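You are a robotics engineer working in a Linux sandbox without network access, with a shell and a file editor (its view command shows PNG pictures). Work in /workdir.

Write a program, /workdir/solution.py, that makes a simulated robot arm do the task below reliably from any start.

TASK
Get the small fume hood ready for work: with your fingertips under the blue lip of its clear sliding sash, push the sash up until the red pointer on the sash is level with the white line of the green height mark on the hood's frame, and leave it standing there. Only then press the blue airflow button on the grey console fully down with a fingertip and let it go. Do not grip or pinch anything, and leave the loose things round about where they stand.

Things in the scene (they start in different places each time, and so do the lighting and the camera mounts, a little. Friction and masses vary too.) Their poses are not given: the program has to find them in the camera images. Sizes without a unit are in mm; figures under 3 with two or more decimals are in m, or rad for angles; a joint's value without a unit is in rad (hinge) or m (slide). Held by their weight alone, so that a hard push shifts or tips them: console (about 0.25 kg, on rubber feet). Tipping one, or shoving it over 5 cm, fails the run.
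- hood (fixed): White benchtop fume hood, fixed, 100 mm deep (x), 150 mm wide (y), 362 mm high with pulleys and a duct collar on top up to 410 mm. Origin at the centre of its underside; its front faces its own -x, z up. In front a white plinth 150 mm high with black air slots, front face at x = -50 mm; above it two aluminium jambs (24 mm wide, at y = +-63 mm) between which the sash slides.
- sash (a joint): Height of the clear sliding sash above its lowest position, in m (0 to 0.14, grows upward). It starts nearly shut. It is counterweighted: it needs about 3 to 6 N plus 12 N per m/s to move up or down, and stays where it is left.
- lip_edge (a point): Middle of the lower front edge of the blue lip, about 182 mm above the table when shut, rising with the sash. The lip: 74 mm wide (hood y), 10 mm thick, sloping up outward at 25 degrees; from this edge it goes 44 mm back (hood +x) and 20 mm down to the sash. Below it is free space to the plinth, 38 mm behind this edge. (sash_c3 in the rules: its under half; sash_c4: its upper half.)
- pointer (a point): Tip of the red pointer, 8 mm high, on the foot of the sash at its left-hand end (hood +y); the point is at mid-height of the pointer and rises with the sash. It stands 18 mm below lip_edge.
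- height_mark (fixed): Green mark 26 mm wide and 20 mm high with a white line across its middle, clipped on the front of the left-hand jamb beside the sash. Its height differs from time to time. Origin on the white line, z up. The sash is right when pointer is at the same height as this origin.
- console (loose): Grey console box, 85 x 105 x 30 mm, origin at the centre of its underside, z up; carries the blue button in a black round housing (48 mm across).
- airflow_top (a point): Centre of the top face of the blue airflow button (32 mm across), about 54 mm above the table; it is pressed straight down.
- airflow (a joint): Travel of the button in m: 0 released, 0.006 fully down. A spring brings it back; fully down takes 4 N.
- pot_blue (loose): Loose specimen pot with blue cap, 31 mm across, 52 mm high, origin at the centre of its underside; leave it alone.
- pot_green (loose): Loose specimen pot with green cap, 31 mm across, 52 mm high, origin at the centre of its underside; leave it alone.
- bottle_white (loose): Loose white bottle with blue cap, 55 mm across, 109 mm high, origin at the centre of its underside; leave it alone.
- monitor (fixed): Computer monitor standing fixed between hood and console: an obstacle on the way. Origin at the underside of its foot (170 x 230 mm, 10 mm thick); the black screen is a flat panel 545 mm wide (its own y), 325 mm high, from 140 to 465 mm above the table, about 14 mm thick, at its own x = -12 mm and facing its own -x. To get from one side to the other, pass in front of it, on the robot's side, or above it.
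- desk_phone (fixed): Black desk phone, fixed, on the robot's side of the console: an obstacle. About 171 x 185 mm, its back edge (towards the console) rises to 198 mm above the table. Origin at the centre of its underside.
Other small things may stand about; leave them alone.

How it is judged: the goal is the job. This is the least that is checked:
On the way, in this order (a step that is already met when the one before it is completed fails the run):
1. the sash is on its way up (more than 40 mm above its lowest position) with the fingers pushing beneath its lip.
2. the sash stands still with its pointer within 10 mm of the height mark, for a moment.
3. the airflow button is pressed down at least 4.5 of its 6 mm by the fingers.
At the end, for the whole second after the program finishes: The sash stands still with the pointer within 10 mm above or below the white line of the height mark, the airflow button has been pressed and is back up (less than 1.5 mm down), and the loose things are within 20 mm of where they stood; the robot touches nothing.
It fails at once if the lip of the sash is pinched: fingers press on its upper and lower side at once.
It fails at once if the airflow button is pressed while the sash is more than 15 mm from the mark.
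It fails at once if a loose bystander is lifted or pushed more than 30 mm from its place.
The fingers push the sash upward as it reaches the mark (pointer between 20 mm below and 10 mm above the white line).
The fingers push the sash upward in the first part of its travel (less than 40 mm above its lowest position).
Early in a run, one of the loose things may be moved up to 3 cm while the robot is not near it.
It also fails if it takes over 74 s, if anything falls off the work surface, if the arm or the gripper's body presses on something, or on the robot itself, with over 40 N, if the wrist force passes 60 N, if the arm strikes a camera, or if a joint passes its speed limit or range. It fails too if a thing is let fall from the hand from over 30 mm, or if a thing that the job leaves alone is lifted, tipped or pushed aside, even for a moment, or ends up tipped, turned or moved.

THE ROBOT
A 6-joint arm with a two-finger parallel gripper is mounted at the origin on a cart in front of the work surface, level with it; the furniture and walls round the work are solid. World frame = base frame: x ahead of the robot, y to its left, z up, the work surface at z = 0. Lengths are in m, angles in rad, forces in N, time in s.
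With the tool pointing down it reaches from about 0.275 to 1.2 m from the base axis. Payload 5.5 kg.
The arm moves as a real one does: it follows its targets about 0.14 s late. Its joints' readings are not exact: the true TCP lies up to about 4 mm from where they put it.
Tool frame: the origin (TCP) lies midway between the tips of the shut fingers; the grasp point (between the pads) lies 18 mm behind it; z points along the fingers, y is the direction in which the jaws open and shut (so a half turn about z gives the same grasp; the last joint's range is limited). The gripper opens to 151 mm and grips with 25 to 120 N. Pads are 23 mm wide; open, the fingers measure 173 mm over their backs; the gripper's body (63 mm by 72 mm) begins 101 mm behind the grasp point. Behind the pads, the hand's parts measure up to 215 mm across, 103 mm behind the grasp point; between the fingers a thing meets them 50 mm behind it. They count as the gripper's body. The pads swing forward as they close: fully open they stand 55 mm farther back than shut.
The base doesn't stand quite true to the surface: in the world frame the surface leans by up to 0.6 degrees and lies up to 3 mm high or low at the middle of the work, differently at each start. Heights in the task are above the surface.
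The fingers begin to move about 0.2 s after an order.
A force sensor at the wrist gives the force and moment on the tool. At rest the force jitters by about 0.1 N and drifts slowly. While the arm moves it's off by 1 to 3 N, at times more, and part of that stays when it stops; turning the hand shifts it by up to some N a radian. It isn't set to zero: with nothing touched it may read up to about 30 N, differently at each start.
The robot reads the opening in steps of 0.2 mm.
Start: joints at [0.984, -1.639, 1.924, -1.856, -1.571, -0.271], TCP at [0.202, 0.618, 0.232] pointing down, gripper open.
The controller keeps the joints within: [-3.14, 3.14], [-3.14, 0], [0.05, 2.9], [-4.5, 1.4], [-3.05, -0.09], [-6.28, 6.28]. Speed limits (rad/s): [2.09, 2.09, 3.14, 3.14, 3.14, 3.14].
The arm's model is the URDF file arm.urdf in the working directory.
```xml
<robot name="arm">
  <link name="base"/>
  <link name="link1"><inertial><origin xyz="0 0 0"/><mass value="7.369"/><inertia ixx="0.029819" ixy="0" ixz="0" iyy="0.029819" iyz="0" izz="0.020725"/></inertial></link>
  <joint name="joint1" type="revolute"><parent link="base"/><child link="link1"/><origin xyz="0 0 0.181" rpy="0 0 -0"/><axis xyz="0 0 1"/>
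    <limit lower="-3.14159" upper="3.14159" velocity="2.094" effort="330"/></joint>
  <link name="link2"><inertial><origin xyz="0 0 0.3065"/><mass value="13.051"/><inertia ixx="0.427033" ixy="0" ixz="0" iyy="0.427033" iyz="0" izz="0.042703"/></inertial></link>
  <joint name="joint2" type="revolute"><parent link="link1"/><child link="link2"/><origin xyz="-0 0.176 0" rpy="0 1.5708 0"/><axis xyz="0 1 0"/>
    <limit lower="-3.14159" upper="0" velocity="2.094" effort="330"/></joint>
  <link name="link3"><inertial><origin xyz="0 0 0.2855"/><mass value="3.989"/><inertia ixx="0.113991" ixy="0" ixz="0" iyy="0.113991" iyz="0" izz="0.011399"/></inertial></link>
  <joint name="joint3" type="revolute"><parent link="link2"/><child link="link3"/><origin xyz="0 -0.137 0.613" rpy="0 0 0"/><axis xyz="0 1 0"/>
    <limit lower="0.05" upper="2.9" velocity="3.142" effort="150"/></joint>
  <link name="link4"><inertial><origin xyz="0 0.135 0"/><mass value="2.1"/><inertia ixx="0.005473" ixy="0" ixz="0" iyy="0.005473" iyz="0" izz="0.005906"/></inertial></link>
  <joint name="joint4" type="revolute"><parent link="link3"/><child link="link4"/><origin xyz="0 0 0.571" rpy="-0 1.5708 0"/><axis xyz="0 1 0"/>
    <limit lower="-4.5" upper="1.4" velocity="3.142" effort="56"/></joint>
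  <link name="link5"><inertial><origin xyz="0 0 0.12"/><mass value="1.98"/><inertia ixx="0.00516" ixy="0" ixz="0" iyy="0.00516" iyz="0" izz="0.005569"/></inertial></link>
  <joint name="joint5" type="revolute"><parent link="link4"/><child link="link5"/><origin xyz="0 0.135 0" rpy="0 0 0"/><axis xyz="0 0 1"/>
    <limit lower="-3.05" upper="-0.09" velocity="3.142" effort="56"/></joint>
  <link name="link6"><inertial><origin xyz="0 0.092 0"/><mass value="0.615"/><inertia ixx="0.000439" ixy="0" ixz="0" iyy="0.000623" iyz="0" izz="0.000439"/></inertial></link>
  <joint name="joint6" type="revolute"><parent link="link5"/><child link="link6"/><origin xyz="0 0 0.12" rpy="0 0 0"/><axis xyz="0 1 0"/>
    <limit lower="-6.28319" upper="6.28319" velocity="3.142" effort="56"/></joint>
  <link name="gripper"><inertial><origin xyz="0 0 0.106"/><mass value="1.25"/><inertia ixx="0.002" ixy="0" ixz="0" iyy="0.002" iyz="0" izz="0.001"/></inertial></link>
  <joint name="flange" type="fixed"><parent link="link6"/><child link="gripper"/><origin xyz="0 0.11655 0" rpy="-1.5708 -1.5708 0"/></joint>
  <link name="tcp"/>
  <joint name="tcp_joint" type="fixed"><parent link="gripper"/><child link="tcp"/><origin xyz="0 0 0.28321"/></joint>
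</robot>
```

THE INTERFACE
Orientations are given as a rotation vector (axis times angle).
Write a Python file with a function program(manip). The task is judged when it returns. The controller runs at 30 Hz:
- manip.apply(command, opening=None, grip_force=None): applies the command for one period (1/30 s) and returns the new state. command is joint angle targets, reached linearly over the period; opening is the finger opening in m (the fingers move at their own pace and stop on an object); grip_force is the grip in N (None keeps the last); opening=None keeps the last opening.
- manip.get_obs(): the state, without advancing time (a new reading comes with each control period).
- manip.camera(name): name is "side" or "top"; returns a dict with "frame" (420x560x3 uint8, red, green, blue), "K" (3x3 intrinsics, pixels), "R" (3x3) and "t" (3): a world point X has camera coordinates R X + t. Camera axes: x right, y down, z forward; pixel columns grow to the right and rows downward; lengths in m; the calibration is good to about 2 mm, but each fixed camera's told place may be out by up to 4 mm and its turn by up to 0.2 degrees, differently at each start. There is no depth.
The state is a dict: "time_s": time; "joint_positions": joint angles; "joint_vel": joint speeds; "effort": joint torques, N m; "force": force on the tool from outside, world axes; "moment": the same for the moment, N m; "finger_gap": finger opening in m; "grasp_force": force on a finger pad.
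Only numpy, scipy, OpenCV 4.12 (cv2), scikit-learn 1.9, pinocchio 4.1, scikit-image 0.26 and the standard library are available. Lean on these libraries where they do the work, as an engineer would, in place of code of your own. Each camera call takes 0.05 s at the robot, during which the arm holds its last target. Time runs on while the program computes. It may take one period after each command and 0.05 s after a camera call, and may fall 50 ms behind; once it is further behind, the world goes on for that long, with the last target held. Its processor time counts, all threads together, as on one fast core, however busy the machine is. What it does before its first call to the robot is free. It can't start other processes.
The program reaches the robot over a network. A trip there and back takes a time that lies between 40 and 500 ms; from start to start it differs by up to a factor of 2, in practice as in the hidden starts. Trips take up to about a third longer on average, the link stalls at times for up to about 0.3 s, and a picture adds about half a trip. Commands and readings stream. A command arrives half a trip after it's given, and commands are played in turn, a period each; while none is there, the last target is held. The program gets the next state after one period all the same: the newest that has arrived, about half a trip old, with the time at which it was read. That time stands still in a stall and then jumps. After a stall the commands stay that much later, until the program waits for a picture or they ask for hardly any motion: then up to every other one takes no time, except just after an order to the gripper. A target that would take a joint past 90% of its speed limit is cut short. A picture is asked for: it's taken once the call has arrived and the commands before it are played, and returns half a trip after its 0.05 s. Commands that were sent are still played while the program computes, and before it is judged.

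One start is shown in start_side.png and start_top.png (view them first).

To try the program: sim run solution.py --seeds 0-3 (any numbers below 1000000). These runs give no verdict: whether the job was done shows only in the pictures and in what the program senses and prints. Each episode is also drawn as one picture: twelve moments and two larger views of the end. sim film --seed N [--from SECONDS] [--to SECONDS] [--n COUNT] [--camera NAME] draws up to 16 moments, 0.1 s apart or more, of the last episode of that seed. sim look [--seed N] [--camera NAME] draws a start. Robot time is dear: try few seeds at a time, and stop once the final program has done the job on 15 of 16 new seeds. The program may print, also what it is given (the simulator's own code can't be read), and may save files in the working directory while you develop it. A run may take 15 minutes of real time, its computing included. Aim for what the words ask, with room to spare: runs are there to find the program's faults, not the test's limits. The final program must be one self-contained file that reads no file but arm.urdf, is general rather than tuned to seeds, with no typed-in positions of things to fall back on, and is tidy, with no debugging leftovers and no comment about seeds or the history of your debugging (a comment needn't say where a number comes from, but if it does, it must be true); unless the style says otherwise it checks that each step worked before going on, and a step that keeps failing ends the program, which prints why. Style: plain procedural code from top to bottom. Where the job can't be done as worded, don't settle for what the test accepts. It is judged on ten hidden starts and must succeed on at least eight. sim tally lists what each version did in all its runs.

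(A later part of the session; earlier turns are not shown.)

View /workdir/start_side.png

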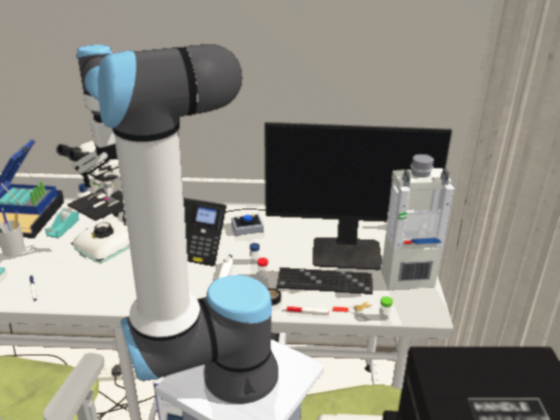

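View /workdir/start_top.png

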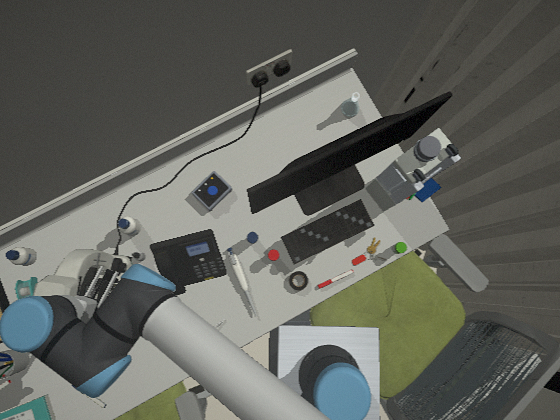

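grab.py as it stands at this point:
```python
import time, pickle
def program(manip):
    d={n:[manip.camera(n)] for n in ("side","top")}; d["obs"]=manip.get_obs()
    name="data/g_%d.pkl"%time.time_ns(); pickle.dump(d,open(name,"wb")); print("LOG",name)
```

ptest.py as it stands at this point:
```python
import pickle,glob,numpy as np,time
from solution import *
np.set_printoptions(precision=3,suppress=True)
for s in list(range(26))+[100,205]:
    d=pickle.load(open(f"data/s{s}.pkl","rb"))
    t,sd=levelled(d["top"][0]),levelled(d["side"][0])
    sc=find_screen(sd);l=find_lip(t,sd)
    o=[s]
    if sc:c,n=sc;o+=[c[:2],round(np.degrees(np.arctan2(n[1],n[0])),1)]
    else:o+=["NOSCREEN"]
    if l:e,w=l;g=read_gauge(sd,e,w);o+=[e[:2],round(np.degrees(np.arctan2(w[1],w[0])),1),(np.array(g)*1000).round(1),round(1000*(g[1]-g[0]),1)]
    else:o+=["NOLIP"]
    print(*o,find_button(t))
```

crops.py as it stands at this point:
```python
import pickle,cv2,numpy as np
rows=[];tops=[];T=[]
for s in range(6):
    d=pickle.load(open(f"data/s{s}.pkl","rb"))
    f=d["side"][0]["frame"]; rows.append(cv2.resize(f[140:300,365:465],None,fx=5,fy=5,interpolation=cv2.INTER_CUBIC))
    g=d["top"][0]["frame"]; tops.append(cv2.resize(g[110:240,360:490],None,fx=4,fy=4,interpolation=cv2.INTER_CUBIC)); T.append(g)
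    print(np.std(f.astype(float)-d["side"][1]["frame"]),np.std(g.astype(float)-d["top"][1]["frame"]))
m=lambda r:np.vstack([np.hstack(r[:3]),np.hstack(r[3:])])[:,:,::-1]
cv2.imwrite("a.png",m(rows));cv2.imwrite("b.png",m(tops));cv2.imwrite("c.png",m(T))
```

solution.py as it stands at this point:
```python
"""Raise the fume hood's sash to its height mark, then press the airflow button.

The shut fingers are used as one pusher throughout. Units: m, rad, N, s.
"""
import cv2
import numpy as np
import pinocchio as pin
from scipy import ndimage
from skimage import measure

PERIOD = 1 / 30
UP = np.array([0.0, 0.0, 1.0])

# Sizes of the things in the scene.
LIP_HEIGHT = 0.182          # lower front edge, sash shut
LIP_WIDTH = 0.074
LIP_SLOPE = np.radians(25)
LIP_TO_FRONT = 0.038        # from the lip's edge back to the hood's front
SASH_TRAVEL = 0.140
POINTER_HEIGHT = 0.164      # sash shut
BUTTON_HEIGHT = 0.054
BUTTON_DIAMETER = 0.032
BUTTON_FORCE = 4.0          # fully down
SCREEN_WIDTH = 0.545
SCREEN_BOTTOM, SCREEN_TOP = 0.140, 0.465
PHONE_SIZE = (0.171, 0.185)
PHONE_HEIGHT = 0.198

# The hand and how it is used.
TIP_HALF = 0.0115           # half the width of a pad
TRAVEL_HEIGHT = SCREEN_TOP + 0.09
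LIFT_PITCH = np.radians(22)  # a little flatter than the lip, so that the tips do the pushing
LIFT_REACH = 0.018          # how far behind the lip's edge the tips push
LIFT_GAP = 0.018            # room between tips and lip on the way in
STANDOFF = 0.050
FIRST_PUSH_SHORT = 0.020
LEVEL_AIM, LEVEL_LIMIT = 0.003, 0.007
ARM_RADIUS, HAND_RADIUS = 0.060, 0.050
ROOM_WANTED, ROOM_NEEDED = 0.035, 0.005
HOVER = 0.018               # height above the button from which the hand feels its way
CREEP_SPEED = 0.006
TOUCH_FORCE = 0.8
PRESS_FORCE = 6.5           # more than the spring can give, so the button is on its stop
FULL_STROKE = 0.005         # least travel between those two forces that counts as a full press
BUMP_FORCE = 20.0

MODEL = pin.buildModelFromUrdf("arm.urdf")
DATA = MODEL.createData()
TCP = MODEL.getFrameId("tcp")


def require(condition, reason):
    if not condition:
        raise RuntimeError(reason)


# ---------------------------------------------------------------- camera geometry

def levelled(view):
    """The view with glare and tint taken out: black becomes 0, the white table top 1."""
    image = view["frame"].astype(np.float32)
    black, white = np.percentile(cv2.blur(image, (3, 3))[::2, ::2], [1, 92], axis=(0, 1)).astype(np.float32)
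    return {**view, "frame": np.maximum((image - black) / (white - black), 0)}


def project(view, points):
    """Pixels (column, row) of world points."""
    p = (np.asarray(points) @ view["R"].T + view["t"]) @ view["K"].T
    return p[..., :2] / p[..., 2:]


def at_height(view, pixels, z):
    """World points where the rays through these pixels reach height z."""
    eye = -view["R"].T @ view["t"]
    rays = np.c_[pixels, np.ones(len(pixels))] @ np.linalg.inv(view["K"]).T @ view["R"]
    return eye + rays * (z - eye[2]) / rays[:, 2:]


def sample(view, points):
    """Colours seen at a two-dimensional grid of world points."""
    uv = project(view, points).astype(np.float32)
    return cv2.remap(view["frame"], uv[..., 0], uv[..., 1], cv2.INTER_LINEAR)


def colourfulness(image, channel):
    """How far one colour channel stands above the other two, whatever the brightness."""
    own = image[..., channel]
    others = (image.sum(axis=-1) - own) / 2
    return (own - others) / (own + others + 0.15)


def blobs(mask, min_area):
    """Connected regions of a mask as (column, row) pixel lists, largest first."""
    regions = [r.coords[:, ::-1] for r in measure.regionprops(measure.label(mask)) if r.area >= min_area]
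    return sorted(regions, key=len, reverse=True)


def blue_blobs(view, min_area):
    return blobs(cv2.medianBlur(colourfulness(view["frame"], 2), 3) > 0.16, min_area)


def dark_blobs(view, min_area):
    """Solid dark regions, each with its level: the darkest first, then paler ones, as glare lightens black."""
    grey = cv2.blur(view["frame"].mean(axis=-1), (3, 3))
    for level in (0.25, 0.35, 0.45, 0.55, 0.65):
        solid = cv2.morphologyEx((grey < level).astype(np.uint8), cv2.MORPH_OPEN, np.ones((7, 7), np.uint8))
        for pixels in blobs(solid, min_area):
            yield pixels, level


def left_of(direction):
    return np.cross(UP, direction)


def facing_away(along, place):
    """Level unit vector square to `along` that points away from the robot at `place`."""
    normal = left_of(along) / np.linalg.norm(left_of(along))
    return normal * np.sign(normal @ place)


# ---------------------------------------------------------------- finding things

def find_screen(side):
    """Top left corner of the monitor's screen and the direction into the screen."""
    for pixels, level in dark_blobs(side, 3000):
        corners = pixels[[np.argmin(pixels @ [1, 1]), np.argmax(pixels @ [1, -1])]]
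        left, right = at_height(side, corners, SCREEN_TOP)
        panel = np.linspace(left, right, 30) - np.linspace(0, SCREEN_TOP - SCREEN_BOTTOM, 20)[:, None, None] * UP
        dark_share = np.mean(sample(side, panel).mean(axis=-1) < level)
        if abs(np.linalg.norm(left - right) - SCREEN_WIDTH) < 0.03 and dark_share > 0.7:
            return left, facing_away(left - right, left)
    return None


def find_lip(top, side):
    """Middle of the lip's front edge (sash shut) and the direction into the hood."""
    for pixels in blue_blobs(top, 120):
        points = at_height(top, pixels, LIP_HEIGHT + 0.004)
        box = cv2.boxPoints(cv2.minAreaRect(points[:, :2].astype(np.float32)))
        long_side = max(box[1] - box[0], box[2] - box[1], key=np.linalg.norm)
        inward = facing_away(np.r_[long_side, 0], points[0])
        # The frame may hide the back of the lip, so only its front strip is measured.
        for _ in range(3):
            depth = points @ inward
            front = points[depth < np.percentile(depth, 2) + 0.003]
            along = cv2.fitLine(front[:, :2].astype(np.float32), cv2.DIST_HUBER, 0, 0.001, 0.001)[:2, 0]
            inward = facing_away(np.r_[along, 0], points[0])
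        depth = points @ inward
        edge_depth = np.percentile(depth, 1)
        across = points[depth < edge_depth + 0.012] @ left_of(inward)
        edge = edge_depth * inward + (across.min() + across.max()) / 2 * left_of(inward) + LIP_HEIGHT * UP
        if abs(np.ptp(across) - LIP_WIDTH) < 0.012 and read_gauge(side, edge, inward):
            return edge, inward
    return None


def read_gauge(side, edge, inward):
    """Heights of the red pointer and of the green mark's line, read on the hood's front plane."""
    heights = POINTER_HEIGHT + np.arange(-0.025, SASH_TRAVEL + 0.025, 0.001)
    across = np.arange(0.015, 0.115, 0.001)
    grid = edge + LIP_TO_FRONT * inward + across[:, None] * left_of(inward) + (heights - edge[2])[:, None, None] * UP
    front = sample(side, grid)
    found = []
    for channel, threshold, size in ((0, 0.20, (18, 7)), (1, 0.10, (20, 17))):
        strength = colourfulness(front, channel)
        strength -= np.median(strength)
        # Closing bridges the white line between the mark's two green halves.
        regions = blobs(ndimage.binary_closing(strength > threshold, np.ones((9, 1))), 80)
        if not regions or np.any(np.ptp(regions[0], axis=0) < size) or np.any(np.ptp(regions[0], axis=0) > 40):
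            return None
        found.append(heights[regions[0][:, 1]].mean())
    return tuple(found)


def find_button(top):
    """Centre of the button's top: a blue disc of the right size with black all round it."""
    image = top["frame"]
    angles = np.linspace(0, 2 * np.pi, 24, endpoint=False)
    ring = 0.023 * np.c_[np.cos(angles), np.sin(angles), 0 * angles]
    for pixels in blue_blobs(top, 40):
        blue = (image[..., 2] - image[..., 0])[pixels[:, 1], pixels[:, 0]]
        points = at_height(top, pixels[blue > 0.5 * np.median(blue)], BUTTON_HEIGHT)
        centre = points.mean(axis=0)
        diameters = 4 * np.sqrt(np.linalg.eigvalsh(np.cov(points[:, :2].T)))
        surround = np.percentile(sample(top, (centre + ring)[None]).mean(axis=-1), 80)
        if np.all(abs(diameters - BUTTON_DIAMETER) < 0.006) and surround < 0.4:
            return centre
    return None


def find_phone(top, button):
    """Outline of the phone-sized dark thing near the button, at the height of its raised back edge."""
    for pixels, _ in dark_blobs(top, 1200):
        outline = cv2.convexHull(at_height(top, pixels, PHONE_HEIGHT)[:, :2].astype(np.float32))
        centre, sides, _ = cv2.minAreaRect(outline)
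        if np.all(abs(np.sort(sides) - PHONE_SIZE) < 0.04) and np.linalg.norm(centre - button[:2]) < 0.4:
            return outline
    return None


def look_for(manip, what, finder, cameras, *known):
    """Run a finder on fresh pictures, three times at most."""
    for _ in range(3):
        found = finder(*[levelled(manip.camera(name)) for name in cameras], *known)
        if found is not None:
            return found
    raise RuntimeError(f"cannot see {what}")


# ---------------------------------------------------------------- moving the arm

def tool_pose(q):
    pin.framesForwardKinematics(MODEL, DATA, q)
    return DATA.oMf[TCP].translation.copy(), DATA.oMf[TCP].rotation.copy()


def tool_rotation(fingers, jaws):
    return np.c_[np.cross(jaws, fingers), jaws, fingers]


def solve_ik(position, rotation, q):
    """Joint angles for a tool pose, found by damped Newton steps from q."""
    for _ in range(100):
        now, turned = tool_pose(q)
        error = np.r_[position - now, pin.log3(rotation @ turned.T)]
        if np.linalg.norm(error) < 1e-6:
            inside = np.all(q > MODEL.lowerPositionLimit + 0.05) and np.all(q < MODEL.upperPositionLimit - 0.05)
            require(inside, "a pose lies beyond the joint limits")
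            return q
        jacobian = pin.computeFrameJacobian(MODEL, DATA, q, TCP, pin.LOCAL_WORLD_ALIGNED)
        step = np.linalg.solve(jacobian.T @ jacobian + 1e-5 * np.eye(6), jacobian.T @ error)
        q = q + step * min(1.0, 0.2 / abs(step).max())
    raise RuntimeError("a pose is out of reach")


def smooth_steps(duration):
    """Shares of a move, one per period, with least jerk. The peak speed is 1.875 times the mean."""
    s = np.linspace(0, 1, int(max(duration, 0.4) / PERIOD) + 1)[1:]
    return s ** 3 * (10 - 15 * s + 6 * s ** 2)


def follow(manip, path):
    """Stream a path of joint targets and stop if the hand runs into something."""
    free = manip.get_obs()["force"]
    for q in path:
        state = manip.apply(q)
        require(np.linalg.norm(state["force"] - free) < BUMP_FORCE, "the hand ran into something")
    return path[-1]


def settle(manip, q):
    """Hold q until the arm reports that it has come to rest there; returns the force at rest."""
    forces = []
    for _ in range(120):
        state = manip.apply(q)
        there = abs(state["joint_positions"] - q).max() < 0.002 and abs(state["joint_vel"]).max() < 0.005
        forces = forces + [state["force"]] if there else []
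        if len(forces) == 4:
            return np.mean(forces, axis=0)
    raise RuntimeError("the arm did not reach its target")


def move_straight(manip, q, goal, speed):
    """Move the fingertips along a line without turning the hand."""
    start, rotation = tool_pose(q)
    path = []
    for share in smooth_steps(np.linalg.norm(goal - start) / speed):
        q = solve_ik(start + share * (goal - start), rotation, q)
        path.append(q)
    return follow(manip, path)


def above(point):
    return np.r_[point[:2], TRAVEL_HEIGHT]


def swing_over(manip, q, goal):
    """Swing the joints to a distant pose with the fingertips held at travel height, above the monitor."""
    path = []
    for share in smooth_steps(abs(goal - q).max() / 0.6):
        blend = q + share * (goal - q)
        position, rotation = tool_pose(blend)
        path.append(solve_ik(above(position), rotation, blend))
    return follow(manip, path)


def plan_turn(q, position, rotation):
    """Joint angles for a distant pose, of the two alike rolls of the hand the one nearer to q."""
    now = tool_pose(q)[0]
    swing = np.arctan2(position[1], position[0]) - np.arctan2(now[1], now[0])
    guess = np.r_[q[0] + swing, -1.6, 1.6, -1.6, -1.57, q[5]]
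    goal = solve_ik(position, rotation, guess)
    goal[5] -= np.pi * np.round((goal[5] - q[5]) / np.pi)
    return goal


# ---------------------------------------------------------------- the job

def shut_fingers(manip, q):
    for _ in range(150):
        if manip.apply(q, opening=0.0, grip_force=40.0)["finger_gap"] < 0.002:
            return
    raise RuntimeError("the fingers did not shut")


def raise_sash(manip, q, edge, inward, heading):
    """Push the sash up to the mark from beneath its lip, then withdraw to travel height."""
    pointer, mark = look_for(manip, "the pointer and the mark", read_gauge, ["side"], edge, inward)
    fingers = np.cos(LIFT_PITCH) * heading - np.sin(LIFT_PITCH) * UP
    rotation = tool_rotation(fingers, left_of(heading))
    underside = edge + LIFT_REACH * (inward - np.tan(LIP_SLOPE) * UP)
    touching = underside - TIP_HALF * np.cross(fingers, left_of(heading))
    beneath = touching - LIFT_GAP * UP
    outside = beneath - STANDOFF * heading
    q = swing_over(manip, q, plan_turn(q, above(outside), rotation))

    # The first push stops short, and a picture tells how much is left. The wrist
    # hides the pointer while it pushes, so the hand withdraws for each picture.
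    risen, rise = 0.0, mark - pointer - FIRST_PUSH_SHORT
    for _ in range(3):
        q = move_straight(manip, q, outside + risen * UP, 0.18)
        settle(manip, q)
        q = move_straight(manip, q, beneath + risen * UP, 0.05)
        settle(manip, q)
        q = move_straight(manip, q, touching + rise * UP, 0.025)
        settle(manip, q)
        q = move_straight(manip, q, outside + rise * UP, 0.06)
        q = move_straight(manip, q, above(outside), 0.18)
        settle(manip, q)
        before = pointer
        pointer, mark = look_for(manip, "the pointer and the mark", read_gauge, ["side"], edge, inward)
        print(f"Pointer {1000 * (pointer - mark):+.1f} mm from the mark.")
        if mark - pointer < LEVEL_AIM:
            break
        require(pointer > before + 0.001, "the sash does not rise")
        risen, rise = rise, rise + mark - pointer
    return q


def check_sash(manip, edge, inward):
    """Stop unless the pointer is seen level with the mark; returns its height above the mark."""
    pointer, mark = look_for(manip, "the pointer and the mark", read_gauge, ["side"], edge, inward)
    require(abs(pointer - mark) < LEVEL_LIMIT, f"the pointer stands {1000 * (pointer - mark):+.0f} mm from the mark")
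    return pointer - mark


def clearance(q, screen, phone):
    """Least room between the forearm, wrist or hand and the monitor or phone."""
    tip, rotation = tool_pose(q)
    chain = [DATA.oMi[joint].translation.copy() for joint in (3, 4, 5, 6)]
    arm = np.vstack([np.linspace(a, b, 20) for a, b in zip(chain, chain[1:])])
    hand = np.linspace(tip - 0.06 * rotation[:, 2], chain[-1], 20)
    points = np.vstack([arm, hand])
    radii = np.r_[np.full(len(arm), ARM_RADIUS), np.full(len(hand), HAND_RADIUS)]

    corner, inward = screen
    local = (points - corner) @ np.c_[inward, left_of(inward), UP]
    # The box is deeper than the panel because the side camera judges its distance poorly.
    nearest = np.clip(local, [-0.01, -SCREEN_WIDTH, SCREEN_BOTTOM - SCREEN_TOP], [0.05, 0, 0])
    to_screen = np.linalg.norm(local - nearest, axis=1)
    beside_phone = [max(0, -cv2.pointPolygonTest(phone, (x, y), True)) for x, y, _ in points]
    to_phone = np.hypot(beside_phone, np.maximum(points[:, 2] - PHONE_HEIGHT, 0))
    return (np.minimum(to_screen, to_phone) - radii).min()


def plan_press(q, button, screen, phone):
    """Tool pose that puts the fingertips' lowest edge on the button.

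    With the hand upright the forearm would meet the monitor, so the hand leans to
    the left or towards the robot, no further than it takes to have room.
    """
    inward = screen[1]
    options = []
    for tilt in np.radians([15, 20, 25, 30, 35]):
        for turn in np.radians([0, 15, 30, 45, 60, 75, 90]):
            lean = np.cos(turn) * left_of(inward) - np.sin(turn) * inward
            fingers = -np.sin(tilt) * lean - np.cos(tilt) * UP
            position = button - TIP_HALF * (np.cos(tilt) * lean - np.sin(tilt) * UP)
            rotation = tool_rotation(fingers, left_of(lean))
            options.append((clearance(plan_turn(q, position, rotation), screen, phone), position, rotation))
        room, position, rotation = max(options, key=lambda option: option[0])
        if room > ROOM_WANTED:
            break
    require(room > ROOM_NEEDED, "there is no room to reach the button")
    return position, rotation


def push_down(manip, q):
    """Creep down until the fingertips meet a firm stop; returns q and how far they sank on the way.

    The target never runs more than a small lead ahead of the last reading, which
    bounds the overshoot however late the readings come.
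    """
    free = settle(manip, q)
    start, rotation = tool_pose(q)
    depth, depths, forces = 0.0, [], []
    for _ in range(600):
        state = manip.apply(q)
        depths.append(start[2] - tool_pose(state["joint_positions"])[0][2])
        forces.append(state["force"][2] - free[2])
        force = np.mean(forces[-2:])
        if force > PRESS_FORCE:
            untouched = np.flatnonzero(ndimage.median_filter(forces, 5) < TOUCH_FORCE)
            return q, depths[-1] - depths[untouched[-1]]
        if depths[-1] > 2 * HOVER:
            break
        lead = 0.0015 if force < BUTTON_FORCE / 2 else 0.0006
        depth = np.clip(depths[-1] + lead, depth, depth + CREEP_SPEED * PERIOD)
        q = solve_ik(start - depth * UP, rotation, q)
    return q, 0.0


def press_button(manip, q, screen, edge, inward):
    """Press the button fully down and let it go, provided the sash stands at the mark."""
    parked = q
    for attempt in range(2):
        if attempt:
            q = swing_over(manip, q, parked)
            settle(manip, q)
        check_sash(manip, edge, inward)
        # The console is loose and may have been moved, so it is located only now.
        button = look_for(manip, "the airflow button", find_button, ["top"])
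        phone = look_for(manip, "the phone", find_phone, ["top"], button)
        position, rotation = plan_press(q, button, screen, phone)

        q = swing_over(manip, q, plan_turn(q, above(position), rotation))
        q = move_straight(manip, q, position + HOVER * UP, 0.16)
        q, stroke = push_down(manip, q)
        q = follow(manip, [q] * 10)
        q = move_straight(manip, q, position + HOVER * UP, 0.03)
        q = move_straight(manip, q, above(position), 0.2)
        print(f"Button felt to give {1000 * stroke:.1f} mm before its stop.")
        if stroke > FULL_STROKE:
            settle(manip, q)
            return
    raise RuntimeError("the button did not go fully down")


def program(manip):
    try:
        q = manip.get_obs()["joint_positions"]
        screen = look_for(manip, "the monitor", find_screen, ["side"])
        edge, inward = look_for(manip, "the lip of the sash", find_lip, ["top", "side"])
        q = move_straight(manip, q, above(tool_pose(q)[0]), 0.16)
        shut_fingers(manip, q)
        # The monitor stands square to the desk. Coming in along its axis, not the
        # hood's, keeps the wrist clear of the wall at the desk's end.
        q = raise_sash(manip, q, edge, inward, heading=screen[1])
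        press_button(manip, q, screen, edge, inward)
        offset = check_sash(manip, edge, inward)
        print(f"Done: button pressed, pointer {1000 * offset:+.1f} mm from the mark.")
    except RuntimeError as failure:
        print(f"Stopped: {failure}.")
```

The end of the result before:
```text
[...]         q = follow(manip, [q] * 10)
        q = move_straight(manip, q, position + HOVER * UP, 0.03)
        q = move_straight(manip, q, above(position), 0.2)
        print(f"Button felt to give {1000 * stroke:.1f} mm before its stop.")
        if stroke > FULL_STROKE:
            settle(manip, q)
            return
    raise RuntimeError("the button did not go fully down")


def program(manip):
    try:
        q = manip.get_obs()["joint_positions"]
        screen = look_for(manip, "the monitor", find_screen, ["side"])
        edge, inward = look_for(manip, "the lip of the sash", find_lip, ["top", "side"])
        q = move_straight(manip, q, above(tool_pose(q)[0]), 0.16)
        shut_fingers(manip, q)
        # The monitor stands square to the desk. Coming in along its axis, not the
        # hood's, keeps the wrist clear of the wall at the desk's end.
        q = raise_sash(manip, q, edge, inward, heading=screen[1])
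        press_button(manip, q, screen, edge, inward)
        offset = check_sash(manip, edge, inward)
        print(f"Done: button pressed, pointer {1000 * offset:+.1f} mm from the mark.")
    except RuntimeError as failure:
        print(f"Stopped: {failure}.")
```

```bash
cd /workdir; cp solution.py old.py; cat > ed.py <<'E'
s=open("solution.py").read()
a=s.index("def find_button");b=s.index("def find_phone")
s=s[:a]+'''def find_button(top):
    """Centre of the button's top: of the blue discs of its size, the one with the blackest surround."""
    angles = np.linspace(0, 2 * np.pi, 24, endpoint=False)
    ring = 0.023 * np.c_[np.cos(angles), np.sin(angles), 0 * angles]
    best, blackest = None, 0.45
    for pixels in blue_blobs(top, 40):
        points = at_height(top, pixels, BUTTON_HEIGHT)
        centre = points.mean(axis=0)
        diameters = 4 * np.sqrt(np.linalg.eigvalsh(np.cov(points[:, :2].T)))
        surround = np.percentile(sample(top, (centre + ring)[None]).mean(axis=-1), 80)
        if np.all(abs(diameters - BUTTON_DIAMETER) < 0.008) and surround < blackest:
            best, blackest = centre, surround
    return best


'''+s[b:]
s=s.replace("# ---------------------------------------------------------------- camera geometry","# ---------------------------------------------------------------- reading pictures")
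open("solution.py","w").write(s)
E
python ed.py; python - <<'E'
import pickle,old
from solution import *
np.set_printoptions(precision=1,suppress=True)
for s in list(range(26))+[100,205]:
    raw=pickle.load(open(f"data/s{s}.pkl","rb"))["top"][0];t=levelled(raw);a=old.find_button(t);b=find_button(t)
    u=project(t,a).astype(int);f=raw["frame"].astype(float);k=np.percentile(f,1);f[u[1]-15:u[1]+15,u[0]-15:u[0]]=(f[u[1]-15:u[1]+15,u[0]-15:u[0]]-k)*.4+k;t2=levelled({**raw,"frame":f});c=find_button(t2)
    p=[p for p in blue_blobs(t,40) if np.linalg.norm(p.mean(0)-u)<5][0];P=at_height(t,p,.054)
    print(s,1000*(b-a)[:2],4000*np.sqrt(np.linalg.eigvalsh(np.cov(P[:,:2].T))),"half shadow:",None if c is None else 1000*(c-a)[:2],"old ok",old.find_button(t2) is not None)
E
```

```text
0 [0.3 0.2] [34.2 35.3] half shadow: [0.3 0.2] old ok True
1 [ 0.1 -0.4] [33.6 35.9] half shadow: [ 0.  -0.8] old ok True
2 [-0.4 -1. ] [33.2 35.8] half shadow: [-0.4 -1. ] old ok True
3 [-0.2 -0.5] [34. 35.] half shadow: [-0.2 -0.8] old ok False
4 [-0.3 -0.5] [33.  34.9] half shadow: [-0.1 -0.8] old ok True
5 [0.3 0.8] [33. 35.] half shadow: [0.3 0.8] old ok True
6 [-0.4  0.5] [32.5 34.7] half shadow: [-0.3  0.2] old ok True
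7 [-0.3  0.2] [32.8 35. ] half shadow: [-0.2  0.1] old ok True
8 [0.1 0.4] [32.5 35.1] half shadow: [0.1 0.4] old ok True
9 [0.1 0.1] [32.5 35.3] half shadow: [ 0. -0.] old ok False
10 [ 0.1 -0. ] [32.7 35.4] half shadow: [-0.1 -0.3] old ok True
11 [-0.4  0.1] [34.1 34.9] half shadow: [-0.4 -0.1] old ok True
12 [-0.8  0.1] [33.9 35.7] half shadow: [-0.6  0. ] old ok True
13 [-0.1 -0.9] [33.2 34.8] half shadow: [-0.2 -1. ] old ok True
14 [-0.2 -0.4] [33.8 35.2] half shadow: [-0.  -0.5] old ok True
15 [-0.5 -0.2] [32.4 34.4] half shadow: [-0.8 -0.4] old ok False
16 [-0.1  0.6] [34.  35.3] half shadow: [-0.3  0.5] old ok True
17 [0.  0.1] [32.5 34.2] half shadow: [0.  0.1] old ok True
18 [0.3 0. ] [34.3 35.9] half shadow: [ 0.3 -0.2] old ok False
19 [-0.4 -0.4] [30.9 33.5] half shadow: [-0.4 -0.4] old ok True
20 [-0.2  0.5] [34.7 35.9] half shadow: [0.1 0.2] old ok True
21 [-0.6  0.3] [32.  34.5] half shadow: [-0.6 -0.1] old ok True
22 [-0.7  0.1] [33.3 33.9] half shadow: [-0.7  0.1] old ok True
23 [-0.1 -0.6] [33.6 37.5] half shadow: [-0.1 -0.6] old ok True
24 [0.6 0.2] [32.4 34.7] half shadow: [0.6 0.2] old ok True
25 [-0.1  0.5] [34.3 34.5] half shadow: [-0.1  0.5] old ok True
100 [ 0.6 -0.7] [31.4 35. ] half shadow: [ 0.6 -0.7] old ok True
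205 [ 0.2 -0.1] [34.3 36.9] half shadow: [ 0.2 -0.1] old ok True
```

```bash
cd /workdir; sim run solution.py --seeds 300-307 | tee f1.txt | grep -v "printed"
```

```text
seed 300: ran (48.07 s)
  peaks (forces smoothed over 0.04 s; joint_speed as a share of its limit): {'wrist_N': 9.01, 'joint_speed': 0.54}
    Pointer -27.4 mm from the mark.
    Pointer -0.1 mm from the mark.
    Button felt to give 6.4 mm before its stop.
    Done: button pressed, pointer -0.1 mm from the mark.
seed 301: ran (47.83 s)
  peaks (forces smoothed over 0.04 s; joint_speed as a share of its limit): {'wrist_N': 9.25, 'joint_speed': 0.54}
    Pointer -17.1 mm from the mark.
    Pointer +0.3 mm from the mark.
    Button felt to give 6.5 mm before its stop.
    Done: button pressed, pointer +0.5 mm from the mark.
seed 302: ran (48.49 s)
  peaks (forces smoothed over 0.04 s; joint_speed as a share of its limit): {'wrist_N': 9.02, 'joint_speed': 0.54}
    Pointer -27.5 mm from the mark.
    Pointer +0.3 mm from the mark.
    Button felt to give 6.5 mm before its stop.
    Done: button pressed, pointer +0.4 mm from the mark.
seed 303: ran (48.17 s)
  peaks (forces smoothed over 0.04 s; joint_speed as a share of its limit): {'wrist_N': 7.8, 'joint_speed': 0.54}
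    Pointer -28.7 mm from the mark.
    Pointer +0.3 mm from the mark.
    Button felt to give 6.7 mm before its stop.
    Done: button pressed, pointer +0.3 mm from the mark.
seed 304: ran (46.48 s)
  peaks (forces smoothed over 0.04 s; joint_speed as a share of its limit): {'wrist_N': 8.44, 'joint_speed': 0.54}
    Pointer -18.7 mm from the mark.
    Pointer +0.3 mm from the mark.
    Button felt to give 6.4 mm before its stop.
    Done: button pressed, pointer +0.2 mm from the mark.
seed 305: ran (48.81 s)
  peaks (forces smoothed over 0.04 s; joint_speed as a share of its limit): {'wrist_N': 9.33, 'joint_speed': 0.54}
    Pointer -12.1 mm from the mark.
    Pointer +0.8 mm from the mark.
    Button felt to give 6.6 mm before its stop.
    Done: button pressed, pointer +0.7 mm from the mark.
seed 306: ran (2.26 s)
  peaks (forces smoothed over 0.04 s; joint_speed as a share of its limit): {'wrist_N': 0.04, 'joint_speed': 0.0}
    Stopped: cannot see the lip of the sash.
seed 307: ran (47.25 s)
  peaks (forces smoothed over 0.04 s; joint_speed as a share of its limit): {'wrist_N': 10.01, 'joint_speed': 0.54}
    Pointer -14.8 mm from the mark.
    Pointer -0.5 mm from the mark.
    Button felt to give 6.4 mm before its stop.
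    Done: button pressed, pointer -1.4 mm from the mark.
seed 300 drawn, picture: /workdir/pics/film_54_300.png
seed 301 drawn, picture: /workdir/pics/film_54_301.png
seed 302 drawn, picture: /workdir/pics/film_54_302.png
seed 303 drawn, picture: /workdir/pics/film_54_303.png
seed 304 drawn, picture: /workdir/pics/film_54_304.png
seed 305 drawn, picture: /workdir/pics/film_54_305.png
seed 307 drawn, picture: /workdir/pics/film_54_307.png
8 run
```

```bash
cd /workdir; for r in 306 26-85; do sim run grab.py --seeds $r | awk '/^seed/{s=$2; sub(":","",s)} /LOG/{print "mv "$2" data/s"s".pkl"}' | sh; done
sed -i 's/list(range(26))+\[100,205\]/sorted(int(f[6:-4]) for f in glob.glob("data\/s*.pkl"))/' ptest.py; python ptest.py | tail -n +27; python - <<'E'
import pickle,cv2,numpy as np
d=pickle.load(open("data/s306.pkl","rb"))
cv2.imwrite("a.png",np.hstack([cv2.resize(d["side"][0]["frame"][140:300,350:470],None,fx=5,fy=5,interpolation=cv2.INTER_CUBIC),cv2.resize(d["top"][0]["frame"][90:250,350:500],None,fx=5,fy=5,interpolation=cv2.INTER_CUBIC)])[:,:,::-1])
E
```

View /workdir/a.png

```text
26 [0.471 0.238] 28.7 [ 0.531 -0.272] 39.9 [171.4 263.2] 91.9 [0.545 0.378 0.054]
27 [0.484 0.241] 27.0 [ 0.521 -0.276] 44.6 [173.5 284.1] 110.6 [0.554 0.371 0.054]
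28 [0.475 0.245] 28.2 [ 0.537 -0.236] 27.1 [169.2 275.5] 106.3 [0.572 0.371 0.054]
29 [0.475 0.244] 29.8 [ 0.507 -0.252] 32.8 [167.5 255.5] 88.0 [0.547 0.392 0.054]
30 [0.476 0.241] 28.8 [ 0.517 -0.267] 37.0 [173.9 250.9] 77.0 [0.56  0.358 0.054]
31 [0.467 0.238] 28.4 [ 0.551 -0.278] 36.6 [171.3 225.9] 54.6 [0.558 0.382 0.054]
32 [0.483 0.249] 28.3 [ 0.515 -0.253] 32.0 [176.3 283. ] 106.7 [0.56  0.373 0.054]
33 [0.473 0.236] 27.9 [ 0.525 -0.255] 32.5 [161.7 267. ] 105.3 [0.559 0.364 0.054]
34 [0.476 0.237] 27.0 [ 0.512 -0.26 ] 38.9 [168.6 275.2] 106.7 [0.577 0.393 0.054]
35 [0.474 0.236] 27.3 [ 0.535 -0.275] 44.1 [169.4 248.9] 79.5 [0.577 0.393 0.054]
36 [0.486 0.246] 28.5 [ 0.514 -0.265] 35.2 [173.2 264.9] 91.7 [0.542 0.364 0.054]
37 [0.482 0.25 ] 29.7 [ 0.547 -0.258] 39.8 [171.1 287.9] 116.9 [0.546 0.398 0.054]
38 [0.488 0.249] 29.7 [ 0.535 -0.272] 39.2 [175.5 279.8] 104.3 [0.563 0.358 0.054]
39 [0.476 0.239] 27.7 [ 0.528 -0.262] 33.2 [176.9 236.8] 60.0 [0.566 0.389 0.054]
40 [0.501 0.249] 28.0 [ 0.528 -0.25 ] 27.8 [185.6 269.4] 83.9 [0.564 0.349 0.054]
41 [0.482 0.247] 29.7 [ 0.554 -0.279] 43.0 [178.8 293.6] 114.8 [0.549 0.39  0.054]
42 [0.494 0.249] 27.9 [ 0.518 -0.28 ] 42.2 [172.7 255.7] 83.0 [0.548 0.372 0.054]
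43 [0.483 0.237] 28.7 [ 0.546 -0.284] 41.8 [169.2 270.1] 101.0 [0.556 0.405 0.054]
44 [0.48  0.242] 30.3 [ 0.531 -0.279] 42.3 [173.8 237.1] 63.3 [0.569 0.4   0.054]
45 [0.485 0.255] 28.3 [ 0.547 -0.271] 41.9 [174.1 276.9] 102.9 [0.573 0.379 0.054]
46 [0.482 0.253] 29.0 [ 0.553 -0.28 ] 38.6 [177.3 270.4] 93.2 [0.572 0.392 0.054]
47 [0.472 0.24 ] 28.1 [ 0.546 -0.257] 36.9 [171.2 274.3] 103.1 [0.571 0.376 0.054]
48 [0.486 0.254] 29.6 [ 0.533 -0.268] 39.6 [184.7 270.2] 85.5 [0.549 0.351 0.054]
49 [0.501 0.244] 26.4 [ 0.53  -0.244] 27.8 [173.7 242.2] 68.5 [0.577 0.378 0.054]
50 [0.475 0.238] 27.2 NOLIP [0.544 0.4   0.054]
51 [0.472 0.242] 29.2 [ 0.515 -0.26 ] 37.8 [165.5 265.8] 100.2 [0.566 0.372 0.054]
52 [0.49  0.243] 27.8 [ 0.526 -0.249] 26.0 [172.1 255.7] 83.6 [0.575 0.394 0.054]
53 [0.492 0.244] 28.3 [ 0.526 -0.27 ] 44.1 [182.7 279.7] 97.1 [0.57  0.362 0.054]
54 [0.472 0.236] 28.1 [ 0.528 -0.27 ] 37.6 [171.  260.3] 89.4 [0.58  0.373 0.054]
55 [0.483 0.249] 28.4 [ 0.55  -0.274] 40.2 [175.4 275.7] 100.3 [0.558 0.403 0.054]
56 [0.479 0.237] 28.7 [ 0.547 -0.287] 40.1 [175.9 265.7] 89.8 [0.554 0.346 0.054]
57 [0.485 0.244] 28.2 [ 0.535 -0.259] 33.8 [172.1 256.5] 84.4 [0.558 0.357 0.054]
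58 [0.478 0.236] 26.6 [ 0.52  -0.244] 30.3 [167.2 242.4] 75.2 [0.579 0.373 0.054]
59 [0.489 0.248] 28.9 [ 0.528 -0.253] 32.9 [174.8 239.2] 64.3 [0.572 0.369 0.054]
60 [0.47  0.238] 28.2 [ 0.537 -0.286] 45.2 [162.3 275.2] 112.9 [0.556 0.384 0.054]
61 [0.464 0.226] 27.7 [ 0.528 -0.257] 42.2 [155.9 274.8] 118.9 [0.568 0.384 0.054]
62 [0.467 0.242] 30.0 [ 0.533 -0.28 ] 43.5 [181.8 257.5] 75.6 [0.561 0.383 0.054]
63 [0.482 0.244] 27.5 [ 0.533 -0.277] 43.3 [175.9 267.7] 91.8 [0.544 0.393 0.054]
64 [0.482 0.243] 27.3 [ 0.551 -0.252] 33.1 [160.1 279.4] 119.3 [0.547 0.374 0.054]
65 [0.469 0.23 ] 28.1 [ 0.506 -0.265] 28.4 [166.  264.7] 98.6 [0.545 0.35  0.054]
66 [0.481 0.244] 27.0 [ 0.547 -0.261] 39.1 [171.4 238.1] 66.7 [0.57  0.391 0.054]
67 [0.476 0.233] 26.7 [ 0.526 -0.269] 33.9 [155.  237.2] 82.2 [0.582 0.358 0.054]
68 [0.486 0.248] 28.6 [ 0.539 -0.253] 38.6 [172.4 235.7] 63.3 [0.556 0.36  0.054]
69 [0.469 0.233] 27.6 [ 0.535 -0.266] 39.7 [157.7 254.3] 96.6 [0.567 0.389 0.054]
70 [0.487 0.238] 27.5 [ 0.534 -0.263] 43.7 [173.8 238.7] 64.9 [0.546 0.355 0.054]
71 [0.467 0.241] 29.5 [ 0.52  -0.263] 39.3 [176.4 260.7] 84.3 [0.537 0.395 0.054]
72 [0.496 0.244] 28.7 [ 0.541 -0.268] 29.0 [173.8 266.8] 93.0 [0.583 0.398 0.054]
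73 [0.481 0.246] 28.2 [ 0.522 -0.255] 33.7 [183. 284.] 101.0 [0.54  0.369 0.054]
74 [0.489 0.248] 30.5 [ 0.55  -0.276] 39.6 [196.4 247. ] 50.6 [0.568 0.371 0.054]
75 [0.477 0.233] 27.6 [ 0.524 -0.277] 40.2 [172.1 275.8] 103.7 [0.535 0.373 0.054]
76 [0.475 0.233] 28.7 [ 0.543 -0.253] 40.8 [161.8 229. ] 67.2 [0.554 0.408 0.054]
77 [0.476 0.245] 28.6 [ 0.542 -0.274] 43.2 [174. 277.] 103.0 [0.547 0.353 0.054]
78 [0.483 0.246] 26.9 [ 0.54 -0.26] 41.7 [167.8 245.9] 78.1 [0.573 0.393 0.054]
79 [0.475 0.244] 29.4 [ 0.534 -0.259] 27.2 [169.6 260.2] 90.6 [0.559 0.381 0.054]
80 [0.471 0.234] 27.7 [ 0.541 -0.278] 37.6 [167.9 257.6] 89.7 [0.545 0.397 0.054]
81 [0.482 0.245] 29.1 [ 0.522 -0.274] 38.2 [175.1 262.3] 87.2 [0.534 0.399 0.054]
82 [0.498 0.255] 26.7 [ 0.559 -0.265] 44.5 [185.7 248.3] 62.6 [0.545 0.376 0.054]
83 [0.486 0.25 ] 28.0 [ 0.525 -0.27 ] 33.9 [170.1 278.4] 108.2 [0.571 0.378 0.054]
84 [0.484 0.239] 28.4 [ 0.549 -0.263] 44.7 [171.2 268.1] 96.9 [0.575 0.357 0.054]
85 [0.492 0.25 ] 27.8 [ 0.513 -0.262] 35.3 [170.9 246.6] 75.7 [0.56  0.356 0.054]
100 [0.473 0.239] 27.5 [ 0.536 -0.255] 26.8 [170.6 268.9] 98.2 [0.547 0.396 0.054]
205 [0.483 0.249] 26.8 [ 0.54  -0.263] 30.9 [169.8 255.4] 85.6 [0.577 0.398 0.054]
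306 [0.482 0.237] 25.9 NOLIP [0.565 0.362 0.054]
```

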